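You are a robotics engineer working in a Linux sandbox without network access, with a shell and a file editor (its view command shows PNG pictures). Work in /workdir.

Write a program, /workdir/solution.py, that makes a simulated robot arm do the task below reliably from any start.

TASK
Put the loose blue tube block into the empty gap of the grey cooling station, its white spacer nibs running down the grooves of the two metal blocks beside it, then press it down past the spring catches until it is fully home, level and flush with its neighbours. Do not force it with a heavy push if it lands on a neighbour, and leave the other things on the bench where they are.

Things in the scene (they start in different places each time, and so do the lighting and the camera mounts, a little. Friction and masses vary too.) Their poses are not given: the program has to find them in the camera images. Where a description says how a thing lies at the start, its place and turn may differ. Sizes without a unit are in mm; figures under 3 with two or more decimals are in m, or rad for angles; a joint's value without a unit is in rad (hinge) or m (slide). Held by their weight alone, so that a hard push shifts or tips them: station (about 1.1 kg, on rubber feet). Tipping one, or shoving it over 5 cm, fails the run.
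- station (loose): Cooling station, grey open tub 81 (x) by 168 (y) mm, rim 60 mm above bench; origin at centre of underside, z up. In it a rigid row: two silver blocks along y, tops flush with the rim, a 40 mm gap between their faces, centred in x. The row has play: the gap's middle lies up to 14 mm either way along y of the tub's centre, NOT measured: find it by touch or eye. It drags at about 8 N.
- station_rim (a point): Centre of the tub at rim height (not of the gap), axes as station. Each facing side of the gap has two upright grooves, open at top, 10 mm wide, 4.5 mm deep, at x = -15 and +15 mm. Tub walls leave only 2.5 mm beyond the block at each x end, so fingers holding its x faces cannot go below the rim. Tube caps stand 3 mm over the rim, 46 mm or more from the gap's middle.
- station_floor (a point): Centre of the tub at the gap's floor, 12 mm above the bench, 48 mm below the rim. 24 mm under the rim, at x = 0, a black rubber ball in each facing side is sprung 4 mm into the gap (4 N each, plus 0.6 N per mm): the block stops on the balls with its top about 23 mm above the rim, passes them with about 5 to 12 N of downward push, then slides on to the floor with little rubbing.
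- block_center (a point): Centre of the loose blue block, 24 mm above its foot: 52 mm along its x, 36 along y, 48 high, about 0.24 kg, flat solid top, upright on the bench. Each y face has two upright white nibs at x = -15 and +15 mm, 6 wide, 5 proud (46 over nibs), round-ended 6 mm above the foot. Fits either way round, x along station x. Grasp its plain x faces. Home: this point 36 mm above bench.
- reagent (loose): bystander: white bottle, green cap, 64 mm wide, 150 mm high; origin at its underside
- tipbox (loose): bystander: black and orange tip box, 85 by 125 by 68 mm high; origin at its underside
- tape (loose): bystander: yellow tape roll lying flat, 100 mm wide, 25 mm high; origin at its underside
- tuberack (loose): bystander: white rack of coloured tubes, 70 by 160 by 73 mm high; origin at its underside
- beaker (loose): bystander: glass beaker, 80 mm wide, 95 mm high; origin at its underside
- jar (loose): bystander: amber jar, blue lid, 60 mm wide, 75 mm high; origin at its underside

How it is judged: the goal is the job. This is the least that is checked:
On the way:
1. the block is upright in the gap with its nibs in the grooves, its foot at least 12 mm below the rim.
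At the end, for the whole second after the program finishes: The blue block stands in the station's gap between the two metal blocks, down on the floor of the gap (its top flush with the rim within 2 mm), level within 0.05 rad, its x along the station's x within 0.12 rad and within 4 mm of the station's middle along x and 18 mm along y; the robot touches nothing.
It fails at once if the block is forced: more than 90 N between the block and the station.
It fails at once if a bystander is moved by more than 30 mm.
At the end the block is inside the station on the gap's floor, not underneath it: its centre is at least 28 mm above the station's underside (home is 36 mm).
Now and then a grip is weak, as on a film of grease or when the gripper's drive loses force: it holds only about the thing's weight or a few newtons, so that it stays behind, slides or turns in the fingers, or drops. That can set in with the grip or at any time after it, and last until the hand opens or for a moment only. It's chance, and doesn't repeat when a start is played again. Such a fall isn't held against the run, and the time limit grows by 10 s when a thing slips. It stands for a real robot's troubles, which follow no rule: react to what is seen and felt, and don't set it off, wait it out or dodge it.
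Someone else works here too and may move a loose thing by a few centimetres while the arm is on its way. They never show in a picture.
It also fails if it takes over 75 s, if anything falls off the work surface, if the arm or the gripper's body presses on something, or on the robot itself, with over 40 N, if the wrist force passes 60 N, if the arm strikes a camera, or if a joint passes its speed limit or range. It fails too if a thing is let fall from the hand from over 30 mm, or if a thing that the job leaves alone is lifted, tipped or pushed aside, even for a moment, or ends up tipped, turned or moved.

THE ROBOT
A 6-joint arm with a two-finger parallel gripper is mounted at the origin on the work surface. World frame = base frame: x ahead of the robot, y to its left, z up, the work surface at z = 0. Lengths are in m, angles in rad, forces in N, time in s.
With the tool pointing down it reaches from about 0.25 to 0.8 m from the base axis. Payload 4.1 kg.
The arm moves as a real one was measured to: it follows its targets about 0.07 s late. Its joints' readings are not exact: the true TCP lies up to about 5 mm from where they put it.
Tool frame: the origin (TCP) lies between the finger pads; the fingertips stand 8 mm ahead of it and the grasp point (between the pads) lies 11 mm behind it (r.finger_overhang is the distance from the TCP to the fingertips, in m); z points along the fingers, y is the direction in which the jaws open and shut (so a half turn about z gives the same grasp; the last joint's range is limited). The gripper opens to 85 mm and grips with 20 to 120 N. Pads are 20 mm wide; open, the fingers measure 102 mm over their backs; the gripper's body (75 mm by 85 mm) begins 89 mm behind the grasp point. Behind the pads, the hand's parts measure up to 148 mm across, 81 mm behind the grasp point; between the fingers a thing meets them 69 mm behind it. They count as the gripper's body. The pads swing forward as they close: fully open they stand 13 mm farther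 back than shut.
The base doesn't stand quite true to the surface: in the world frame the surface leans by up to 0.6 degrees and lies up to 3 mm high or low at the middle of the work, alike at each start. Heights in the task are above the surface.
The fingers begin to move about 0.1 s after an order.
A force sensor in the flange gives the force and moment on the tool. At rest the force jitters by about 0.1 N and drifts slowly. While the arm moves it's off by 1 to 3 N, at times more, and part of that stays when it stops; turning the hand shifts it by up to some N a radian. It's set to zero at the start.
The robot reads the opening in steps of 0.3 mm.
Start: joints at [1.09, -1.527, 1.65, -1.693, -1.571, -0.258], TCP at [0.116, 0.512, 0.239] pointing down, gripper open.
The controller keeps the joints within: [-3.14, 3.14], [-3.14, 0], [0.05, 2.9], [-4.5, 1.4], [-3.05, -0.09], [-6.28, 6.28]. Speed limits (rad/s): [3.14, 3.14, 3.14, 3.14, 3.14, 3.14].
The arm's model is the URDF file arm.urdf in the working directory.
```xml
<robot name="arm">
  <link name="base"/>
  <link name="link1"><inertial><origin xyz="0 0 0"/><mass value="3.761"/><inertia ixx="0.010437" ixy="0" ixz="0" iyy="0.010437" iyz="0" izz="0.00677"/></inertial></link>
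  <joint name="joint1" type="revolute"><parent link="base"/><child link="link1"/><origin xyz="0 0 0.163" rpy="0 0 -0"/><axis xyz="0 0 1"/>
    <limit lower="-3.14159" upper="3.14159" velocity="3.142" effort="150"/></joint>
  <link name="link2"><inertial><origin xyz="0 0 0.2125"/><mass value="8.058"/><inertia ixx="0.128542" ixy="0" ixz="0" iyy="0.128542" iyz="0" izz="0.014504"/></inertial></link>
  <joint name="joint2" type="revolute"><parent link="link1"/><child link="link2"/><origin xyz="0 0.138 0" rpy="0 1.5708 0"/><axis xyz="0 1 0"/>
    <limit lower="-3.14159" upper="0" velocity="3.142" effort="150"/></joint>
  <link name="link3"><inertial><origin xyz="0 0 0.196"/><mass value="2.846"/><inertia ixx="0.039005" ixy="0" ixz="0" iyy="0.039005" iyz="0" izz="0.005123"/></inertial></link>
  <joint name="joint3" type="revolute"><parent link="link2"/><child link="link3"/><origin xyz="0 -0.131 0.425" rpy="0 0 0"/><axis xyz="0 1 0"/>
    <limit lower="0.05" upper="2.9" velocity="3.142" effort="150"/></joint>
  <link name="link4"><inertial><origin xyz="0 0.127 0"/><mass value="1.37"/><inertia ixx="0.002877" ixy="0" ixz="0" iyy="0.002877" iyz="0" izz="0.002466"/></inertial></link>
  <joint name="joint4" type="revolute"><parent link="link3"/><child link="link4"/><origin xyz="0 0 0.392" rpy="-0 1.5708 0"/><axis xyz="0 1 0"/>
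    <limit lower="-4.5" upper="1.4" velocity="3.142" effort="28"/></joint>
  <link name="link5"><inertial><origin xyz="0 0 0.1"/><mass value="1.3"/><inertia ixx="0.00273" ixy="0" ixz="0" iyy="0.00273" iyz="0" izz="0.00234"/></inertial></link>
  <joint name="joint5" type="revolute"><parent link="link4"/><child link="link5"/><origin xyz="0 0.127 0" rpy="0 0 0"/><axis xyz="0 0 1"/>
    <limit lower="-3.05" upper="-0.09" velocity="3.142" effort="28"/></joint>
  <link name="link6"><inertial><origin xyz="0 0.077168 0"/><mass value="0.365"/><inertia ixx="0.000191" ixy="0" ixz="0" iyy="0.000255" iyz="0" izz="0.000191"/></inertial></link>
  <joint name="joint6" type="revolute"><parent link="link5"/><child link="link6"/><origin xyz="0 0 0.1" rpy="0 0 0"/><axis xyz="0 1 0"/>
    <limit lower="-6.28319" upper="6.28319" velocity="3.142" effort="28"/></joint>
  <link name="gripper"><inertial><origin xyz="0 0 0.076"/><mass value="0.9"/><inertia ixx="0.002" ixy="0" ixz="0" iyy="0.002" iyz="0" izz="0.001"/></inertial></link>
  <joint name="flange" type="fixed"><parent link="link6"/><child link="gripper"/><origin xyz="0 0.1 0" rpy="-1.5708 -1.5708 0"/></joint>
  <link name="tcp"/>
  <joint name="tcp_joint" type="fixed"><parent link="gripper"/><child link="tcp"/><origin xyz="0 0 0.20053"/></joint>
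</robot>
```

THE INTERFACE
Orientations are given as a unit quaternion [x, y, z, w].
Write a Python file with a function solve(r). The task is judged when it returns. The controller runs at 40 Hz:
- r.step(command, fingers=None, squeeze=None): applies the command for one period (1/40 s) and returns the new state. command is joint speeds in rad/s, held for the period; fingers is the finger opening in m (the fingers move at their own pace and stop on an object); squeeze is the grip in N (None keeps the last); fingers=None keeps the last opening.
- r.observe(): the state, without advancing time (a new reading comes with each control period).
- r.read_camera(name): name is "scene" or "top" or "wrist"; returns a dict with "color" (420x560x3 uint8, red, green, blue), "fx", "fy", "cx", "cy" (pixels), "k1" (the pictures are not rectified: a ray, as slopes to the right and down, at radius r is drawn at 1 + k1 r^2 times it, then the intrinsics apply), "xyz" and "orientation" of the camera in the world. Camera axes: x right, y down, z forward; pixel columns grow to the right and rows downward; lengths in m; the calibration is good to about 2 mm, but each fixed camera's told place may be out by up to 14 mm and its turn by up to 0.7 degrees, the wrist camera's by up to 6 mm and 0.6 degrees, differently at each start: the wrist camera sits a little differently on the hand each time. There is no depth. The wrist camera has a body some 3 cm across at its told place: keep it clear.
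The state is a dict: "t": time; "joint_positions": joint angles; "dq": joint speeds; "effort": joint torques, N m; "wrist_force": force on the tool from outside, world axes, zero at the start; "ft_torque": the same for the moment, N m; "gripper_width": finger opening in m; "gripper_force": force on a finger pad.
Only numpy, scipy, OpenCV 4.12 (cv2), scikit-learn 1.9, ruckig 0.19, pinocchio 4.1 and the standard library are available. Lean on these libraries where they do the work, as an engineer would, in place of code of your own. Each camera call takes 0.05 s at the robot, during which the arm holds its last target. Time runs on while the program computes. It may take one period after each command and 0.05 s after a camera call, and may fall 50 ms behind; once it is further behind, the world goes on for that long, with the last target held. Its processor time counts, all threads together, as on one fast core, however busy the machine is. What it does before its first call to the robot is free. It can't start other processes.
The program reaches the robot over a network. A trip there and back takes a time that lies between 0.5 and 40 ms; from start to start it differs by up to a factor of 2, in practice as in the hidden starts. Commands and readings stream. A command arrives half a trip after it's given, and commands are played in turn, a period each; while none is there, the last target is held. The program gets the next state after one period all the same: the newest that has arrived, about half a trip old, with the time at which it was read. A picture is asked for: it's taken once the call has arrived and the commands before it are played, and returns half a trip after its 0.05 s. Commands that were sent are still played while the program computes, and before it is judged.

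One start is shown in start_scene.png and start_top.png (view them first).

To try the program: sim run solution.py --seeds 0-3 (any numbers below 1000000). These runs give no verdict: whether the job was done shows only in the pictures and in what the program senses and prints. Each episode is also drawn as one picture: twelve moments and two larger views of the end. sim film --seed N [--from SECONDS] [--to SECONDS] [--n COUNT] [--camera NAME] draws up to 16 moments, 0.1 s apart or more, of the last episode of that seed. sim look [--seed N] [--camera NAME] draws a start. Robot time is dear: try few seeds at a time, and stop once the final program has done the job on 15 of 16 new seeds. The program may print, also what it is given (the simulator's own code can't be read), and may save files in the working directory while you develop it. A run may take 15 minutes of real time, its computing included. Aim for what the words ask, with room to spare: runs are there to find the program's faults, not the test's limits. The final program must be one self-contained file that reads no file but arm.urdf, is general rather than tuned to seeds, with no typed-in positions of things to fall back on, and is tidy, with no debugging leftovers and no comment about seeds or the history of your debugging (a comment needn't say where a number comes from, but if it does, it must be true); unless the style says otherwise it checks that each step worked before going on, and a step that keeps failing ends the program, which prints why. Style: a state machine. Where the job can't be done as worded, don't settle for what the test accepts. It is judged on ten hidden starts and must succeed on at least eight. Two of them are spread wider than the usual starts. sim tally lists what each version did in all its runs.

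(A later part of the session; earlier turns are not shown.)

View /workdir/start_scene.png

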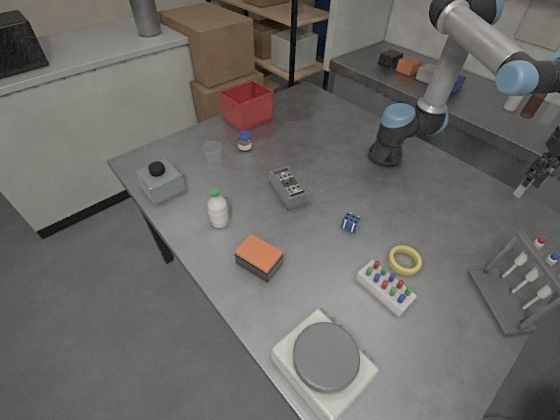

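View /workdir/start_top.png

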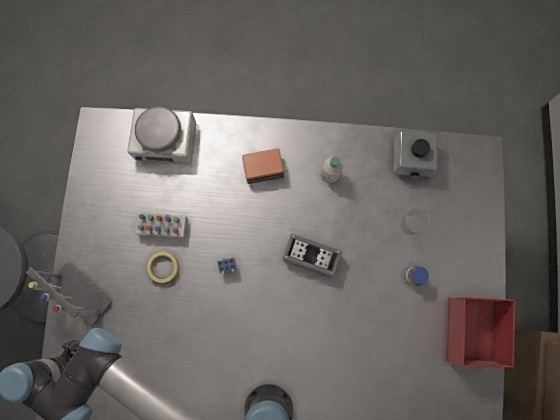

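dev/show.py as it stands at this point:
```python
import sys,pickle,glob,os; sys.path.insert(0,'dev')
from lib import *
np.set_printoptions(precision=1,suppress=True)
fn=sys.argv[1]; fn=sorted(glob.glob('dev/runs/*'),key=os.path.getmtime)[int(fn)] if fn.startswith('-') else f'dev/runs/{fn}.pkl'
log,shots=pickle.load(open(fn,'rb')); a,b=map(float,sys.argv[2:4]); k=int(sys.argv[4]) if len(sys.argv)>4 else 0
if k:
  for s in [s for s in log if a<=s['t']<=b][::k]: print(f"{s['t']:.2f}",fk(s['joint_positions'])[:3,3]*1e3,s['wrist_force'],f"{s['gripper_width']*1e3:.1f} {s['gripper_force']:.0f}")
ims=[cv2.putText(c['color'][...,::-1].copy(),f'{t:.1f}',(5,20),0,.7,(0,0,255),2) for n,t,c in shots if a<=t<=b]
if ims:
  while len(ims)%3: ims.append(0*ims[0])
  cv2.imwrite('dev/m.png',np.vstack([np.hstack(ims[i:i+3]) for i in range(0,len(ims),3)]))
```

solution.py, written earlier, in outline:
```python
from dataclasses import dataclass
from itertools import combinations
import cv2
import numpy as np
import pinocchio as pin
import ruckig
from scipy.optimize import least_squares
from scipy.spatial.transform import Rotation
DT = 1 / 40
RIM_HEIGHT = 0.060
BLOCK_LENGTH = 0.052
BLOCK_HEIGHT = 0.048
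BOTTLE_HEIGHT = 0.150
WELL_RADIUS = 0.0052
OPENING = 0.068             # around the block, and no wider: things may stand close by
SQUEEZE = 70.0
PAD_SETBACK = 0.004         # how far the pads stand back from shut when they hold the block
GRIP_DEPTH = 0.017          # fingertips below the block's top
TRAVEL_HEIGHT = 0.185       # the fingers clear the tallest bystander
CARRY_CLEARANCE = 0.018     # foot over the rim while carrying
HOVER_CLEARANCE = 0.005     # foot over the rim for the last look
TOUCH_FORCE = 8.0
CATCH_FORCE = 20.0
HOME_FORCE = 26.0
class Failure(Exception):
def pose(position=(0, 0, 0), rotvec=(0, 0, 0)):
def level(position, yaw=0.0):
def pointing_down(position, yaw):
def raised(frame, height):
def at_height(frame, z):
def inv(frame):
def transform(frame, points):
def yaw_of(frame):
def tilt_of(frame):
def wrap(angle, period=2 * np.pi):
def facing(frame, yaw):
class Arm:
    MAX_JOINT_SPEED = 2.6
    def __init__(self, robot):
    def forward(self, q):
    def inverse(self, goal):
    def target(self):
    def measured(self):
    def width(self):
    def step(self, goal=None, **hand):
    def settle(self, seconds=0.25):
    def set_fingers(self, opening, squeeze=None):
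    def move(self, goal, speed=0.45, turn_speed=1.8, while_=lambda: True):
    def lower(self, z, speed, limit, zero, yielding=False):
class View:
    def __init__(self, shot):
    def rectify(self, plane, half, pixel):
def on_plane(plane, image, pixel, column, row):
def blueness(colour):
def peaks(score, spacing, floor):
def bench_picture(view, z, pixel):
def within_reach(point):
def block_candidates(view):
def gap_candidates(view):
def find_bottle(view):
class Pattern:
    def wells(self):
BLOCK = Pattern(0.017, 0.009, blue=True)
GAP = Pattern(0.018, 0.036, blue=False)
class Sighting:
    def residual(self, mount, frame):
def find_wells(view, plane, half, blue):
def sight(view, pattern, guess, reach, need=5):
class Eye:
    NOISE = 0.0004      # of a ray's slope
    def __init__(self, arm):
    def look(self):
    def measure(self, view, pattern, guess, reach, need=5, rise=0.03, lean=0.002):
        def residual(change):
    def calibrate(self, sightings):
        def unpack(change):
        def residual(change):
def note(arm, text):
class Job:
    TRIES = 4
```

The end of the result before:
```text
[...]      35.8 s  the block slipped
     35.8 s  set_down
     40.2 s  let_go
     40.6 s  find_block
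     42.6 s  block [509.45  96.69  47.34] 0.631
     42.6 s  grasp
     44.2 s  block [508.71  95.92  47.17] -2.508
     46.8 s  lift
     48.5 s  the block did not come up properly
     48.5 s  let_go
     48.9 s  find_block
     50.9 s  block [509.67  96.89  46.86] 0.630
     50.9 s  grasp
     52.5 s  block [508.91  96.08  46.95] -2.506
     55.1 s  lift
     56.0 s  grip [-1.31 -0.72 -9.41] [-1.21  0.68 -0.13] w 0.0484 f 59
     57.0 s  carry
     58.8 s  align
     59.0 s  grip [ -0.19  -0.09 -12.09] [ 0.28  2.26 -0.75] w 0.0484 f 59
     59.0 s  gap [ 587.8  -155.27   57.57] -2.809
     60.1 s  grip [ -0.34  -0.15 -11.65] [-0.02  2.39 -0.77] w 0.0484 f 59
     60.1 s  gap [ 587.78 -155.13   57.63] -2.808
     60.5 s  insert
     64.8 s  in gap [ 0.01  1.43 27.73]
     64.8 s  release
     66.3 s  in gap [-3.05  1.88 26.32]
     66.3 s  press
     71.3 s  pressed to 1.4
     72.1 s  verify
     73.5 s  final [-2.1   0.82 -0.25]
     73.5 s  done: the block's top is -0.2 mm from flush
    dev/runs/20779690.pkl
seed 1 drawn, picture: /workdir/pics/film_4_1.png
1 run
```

```bash
cd /workdir; python3 dev/show.py -1 60.5 72 5; python3 dev/show.py -1 15 75; python3 -c "
import cv2; m=cv2.imread('dev/m.png'); print(m.shape)"
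```

View /workdir/dev/m.png

```text
60.51 [ 587.7 -155.5   98.8] [-6.   4.1 -1.7] 48.4 59
60.63 [ 587.6 -155.5   98.8] [-5.9  4.2 -1.9] 48.4 59
60.76 [ 587.7 -155.5   98.8] [-5.8  4.4 -1.7] 48.4 59
60.88 [ 587.7 -155.5   97.7] [-6.1  4.5 -1.7] 48.4 59
61.01 [ 587.6 -155.5   96.5] [-5.5  4.5 -1.5] 48.4 59
61.13 [ 587.6 -155.4   95.2] [-6.1  4.3 -1.2] 48.4 59
61.26 [ 587.7 -155.4   94. ] [-5.8  4.3 -1.5] 48.4 59
61.38 [ 587.6 -155.5   92.7] [-5.9  4.2 -1.9] 48.4 59
61.51 [ 587.6 -155.5   91.5] [-5.7  3.6 -1.3] 48.4 59
61.63 [ 587.6 -155.4   90.2] [-5.8  4.5 -1.3] 48.4 59
61.76 [ 587.6 -155.4   89. ] [-5.6  4.5 -1.3] 48.4 59
61.88 [ 587.6 -155.5   87.7] [-5.5  4.7 -0.8] 48.4 59
62.01 [ 587.6 -155.4   86.5] [-5.4  4.3 -1.2] 48.4 59
62.13 [ 587.6 -155.4   85.2] [-5.3  4.6 -1.4] 48.4 59
62.26 [ 587.6 -155.5   84. ] [-5.5  4.5 -1.2] 48.4 59
62.38 [ 587.6 -155.4   82.7] [-5.4  4.3 -1.7] 48.4 59
62.51 [ 587.6 -155.4   81.5] [-5.5  4.4 -1.7] 48.4 59
62.63 [ 587.6 -155.4   80.2] [-5.3  4.8 -1.6] 48.4 59
62.76 [ 587.6 -155.4   79. ] [-5.2  3.9 -1.9] 48.4 59
62.88 [ 587.6 -155.5   77.8] [-5.5  4.2 -2. ] 48.4 59
63.01 [ 587.6 -155.4   76.5] [-5.3  4.3 -1.8] 48.4 59
63.13 [ 587.6 -155.4   75.3] [-5.3  4.3 -1.7] 48.4 59
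63.26 [ 587.6 -155.4   74. ] [-5.2  4.3 -1.2] 48.4 59
63.38 [ 587.7 -155.6   72.9] [-5.3  3.4  0.7] 48.4 59
63.51 [ 587.9 -155.7   72. ] [-6.5  3.7  6. ] 48.4 59
63.63 [ 588.1 -155.8   71.5] [-6.4  4.1  8.5] 48.7 59
63.76 [ 588.1 -155.9   70.9] [-6.6  3.7  9.1] 48.7 59
63.88 [ 588.1 -155.9   70.2] [-6.5  4.1  8.9] 48.7 59
64.01 [ 588.1 -155.9   69.6] [-6.5  3.9  8.7] 48.7 59
64.13 [ 588.1 -155.9   68.9] [-6.4  4.1  9.1] 48.7 59
64.26 [ 588.1 -155.8   68.2] [-6.9  3.5  8.9] 48.7 59
64.38 [ 588.1 -155.8   67.5] [-6.9  3.7  9.5] 48.7 59
64.51 [ 588.1 -155.8   66.9] [-6.6  3.4  9.6] 49.0 59
64.63 [ 588.1 -155.8   66.4] [-6.5  4.   9.2] 49.0 59
64.76 [ 588.1 -155.8   66.3] [-7.   4.   9.3] 49.0 59
64.93 [ 588.1 -155.8   66.3] [-6.8  4.   9. ] 49.0 59
65.06 [ 587.8 -155.5   65.7] [-5.4  4.6  0.8] 62.5 0
65.18 [ 587.8 -155.5   65.6] [-5.3  4.7  0.4] 68.1 0
65.31 [ 587.7 -155.5   65.6] [-5.4  4.9  0.5] 68.1 0
65.43 [ 587.7 -155.5   66.8] [-5.5  4.6 -0.2] 68.1 0
65.56 [ 587.6 -155.4   73.4] [-5.2  4.6 -0.9] 68.1 0
65.68 [ 587.7 -155.5   85. ] [-4.8  5.6  0.2] 68.1 0
65.81 [ 587.8 -155.5   96.9] [-5.7  5.2  0.6] 68.1 0
65.93 [ 587.9 -155.6  103.9] [-5.3  3.7  0.1] 68.1 0
66.06 [ 587.8 -155.5  105.4] [-5.2  4.2 -0.2] 68.1 0
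66.18 [ 587.8 -155.5  105.4] [-5.2  4.1 -0.1] 68.1 0
66.36 [ 587.8 -155.5  105.4] [-5.2  4.1 -0.1] 68.1 0
66.48 [ 588.2 -155.6  105.2] [-5.8  4.1 -0.1] 68.1 0
66.61 [ 590.4 -155.8  104.3] [-5.7  4.8  0.5] 68.1 0
66.73 [ 591.3 -155.9  103.9] [-5.7  4.8 -0.1] 68.1 0
66.86 [ 591.3 -155.9  103.9] [-5.6  4.8 -0.2] 58.2 0
66.98 [ 591.3 -155.9  104. ] [-5.8  4.8 -0.1] 39.5 0
67.11 [ 591.3 -155.9  103.9] [-5.7  4.8 -0.3] 20.7 0
67.23 [ 591.3 -155.9  103.9] [-5.6  4.9 -0. ] 2.0 0
67.36 [ 591.3 -155.9  104. ] [-5.9  4.7 -0.1] 0.0 0
67.48 [ 591.3 -155.9  103.9] [-5.9  4.8 -0.1] 0.0 0
67.61 [ 591.3 -155.9  103.2] [-6.   4.7 -0.1] 0.0 0
67.73 [ 591.3 -155.9  101.3] [-5.5  4.8  0.5] 0.0 0
67.86 [ 591.3 -155.9   99.4] [-5.5  4.2  0.9] 0.0 0
67.98 [ 591.3 -155.9   97.6] [-5.5  4.4  0.6] 0.0 0
68.11 [ 591.3 -155.9   95.7] [-5.2  4.5  0.5] 0.0 0
68.23 [ 591.3 -155.9   93.8] [-5.3  4.6  0.8] 0.0 0
68.36 [ 591.3 -155.9   92. ] [-5.8  5.   4.5] -0.0 2
68.48 [ 591.7 -156.1   90.9] [-6.3  5.2 10.6] -0.0 5
68.61 [ 591.8 -156.1   89.8] [-6.4  5.1 10.8] -0.0 5
68.73 [ 591.7 -156.1   88.4] [-7.   4.9  8.2] -0.0 4
68.86 [ 591.5 -156.    86.7] [-7.   4.6  5.9] 0.0 3
68.98 [ 591.5 -156.    85. ] [-6.7  5.3  5.2] 0.0 2
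69.11 [ 591.4 -155.9   83.2] [-6.4  5.   5.2] 0.0 2
69.23 [ 591.4 -155.9   81.5] [-7.5  5.7  5.9] 0.0 3
69.36 [ 591.3 -155.9   79.8] [-9.1  4.8  6.7] 0.0 3
69.48 [ 591.3 -155.9   78.1] [-8.9  5.6  6.1] 0.0 3
69.61 [ 591.2 -155.9   76.5] [-9.3  5.3  5.7] 0.0 3
69.73 [ 591.2 -156.    74.8] [-9.8  5.4  6.2] 0.0 3
69.86 [ 591.1 -156.    73.2] [-10.8   5.6   6.2] 0.0 3
69.98 [ 591.1 -156.    71.6] [-9.8  5.4  6.5] 0.0 3
70.11 [ 591.1 -156.    70.9] [-9.8  4.7  5.8] 0.0 3
70.23 [ 591.1 -156.    70.3] [-10.1   5.5   6.5] 0.0 3
70.36 [ 591.1 -156.    69.6] [-10.1   4.9   5.6] 0.0 3
70.48 [ 591.1 -156.    68.9] [-9.6  5.1  5.5] 0.0 3
70.61 [ 591.1 -156.    68.2] [-9.7  5.   5.8] 0.0 3
70.73 [ 591.1 -156.    67.7] [-11.5   5.2   7.1] 0.0 3
70.86 [ 591.1 -156.1   67.2] [-13.4   5.9  12.3] 0.0 6
70.98 [ 591.1 -156.1   67.1] [-15.9   7.2  17.6] 0.0 9
71.11 [ 591.2 -156.1   67.1] [-17.1   7.7  20.7] 0.0 10
71.23 [ 591.2 -156.1   67.1] [-17.8   8.2  22.1] 0.0 11
71.36 [ 591.2 -156.1   67. ] [-18.6   8.4  23.5] 0.0 12
71.48 [ 591.1 -156.    67.4] [-9.7  4.5  3.3] 0.0 2
71.61 [ 591.2 -155.9   71.7] [-4.8  4.7 -0.8] 0.0 0
71.73 [ 591.2 -155.9   81.4] [-5.  4.  0.] 0.0 0
71.86 [ 591.4 -155.9   90.8] [-4.8  4.4  0.8] 0.0 0
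71.98 [ 591.4 -156.    95.3] [-5.4  4.6  0.3] 0.0 0
(3360, 1680, 3)
```

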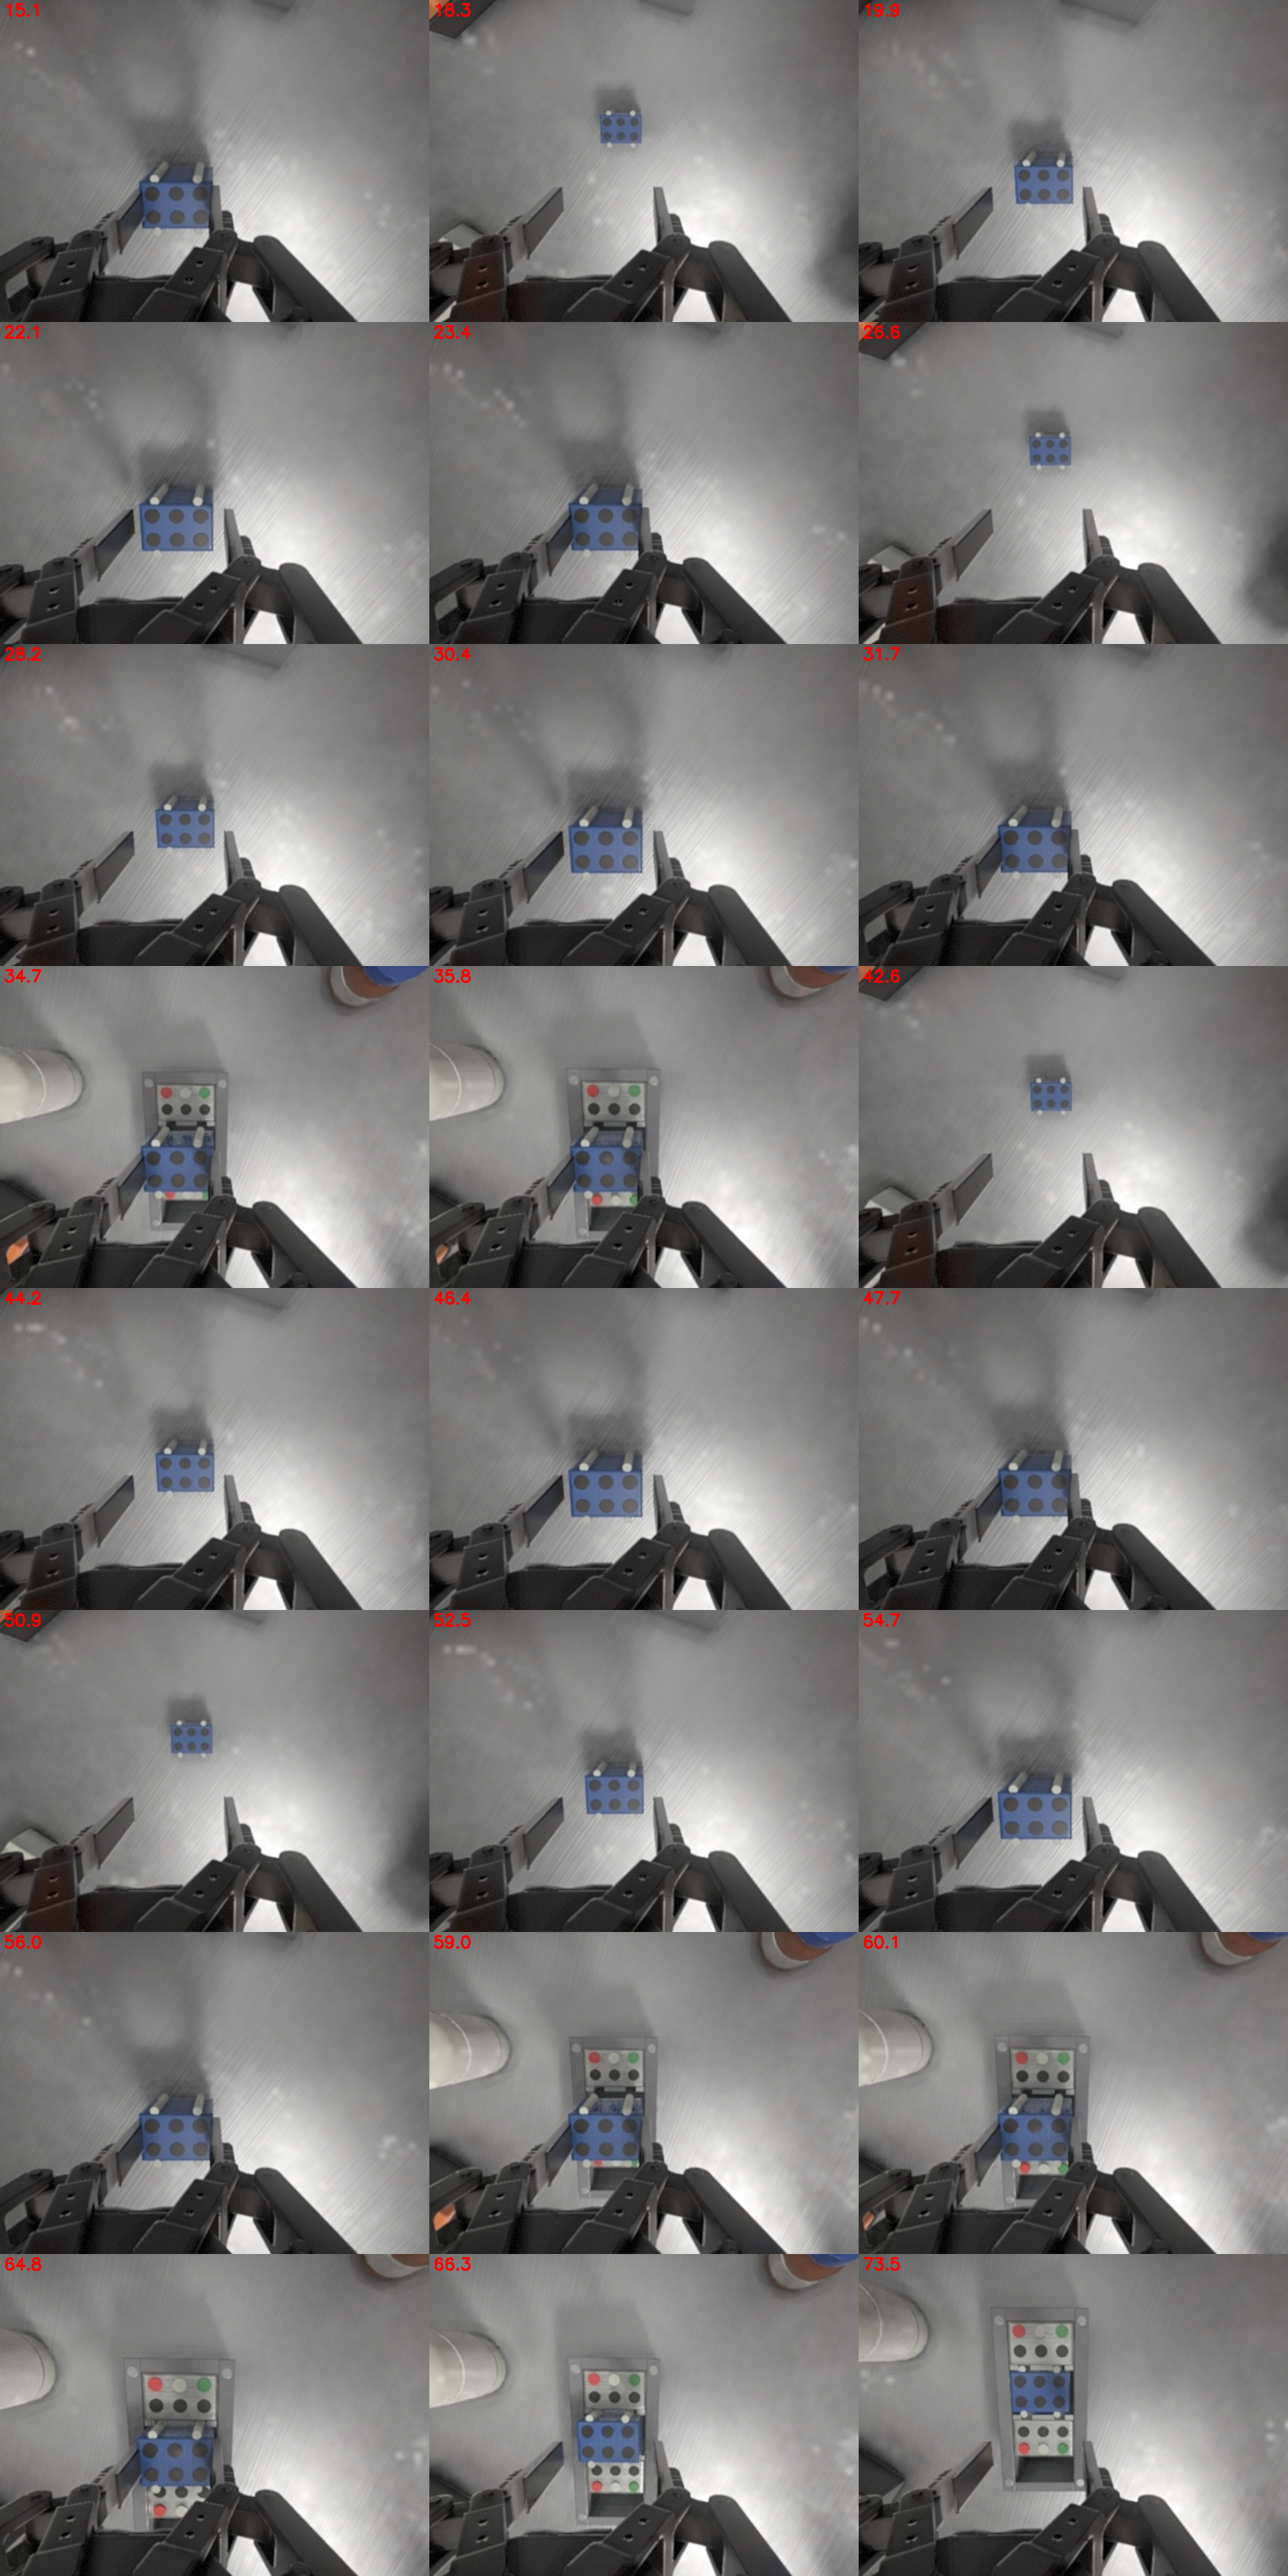

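```bash
cd /workdir; cat > dev/z.py <<'E'
import sys,pickle; sys.path.insert(0,'.')
from solution import *
log,shots=pickle.load(open('dev/runs/20779690.pkl','rb'))
t=[]
for n,tt,c in shots:
    if any(abs(tt-x)<.1 for x in (15.1,22.1,23.4,31.7,34.7,35.8,56,60.1,64.8)):
        t.append(cv2.resize(c['color'][180:330,160:320,::-1],None,fx=4,fy=4,interpolation=cv2.INTER_CUBIC))
cv2.imwrite('dev/m.png',np.vstack([np.hstack(t[i:i+3]) for i in (0,3,6)]))
E
python3 dev/z.py
```

View /workdir/dev/m.png

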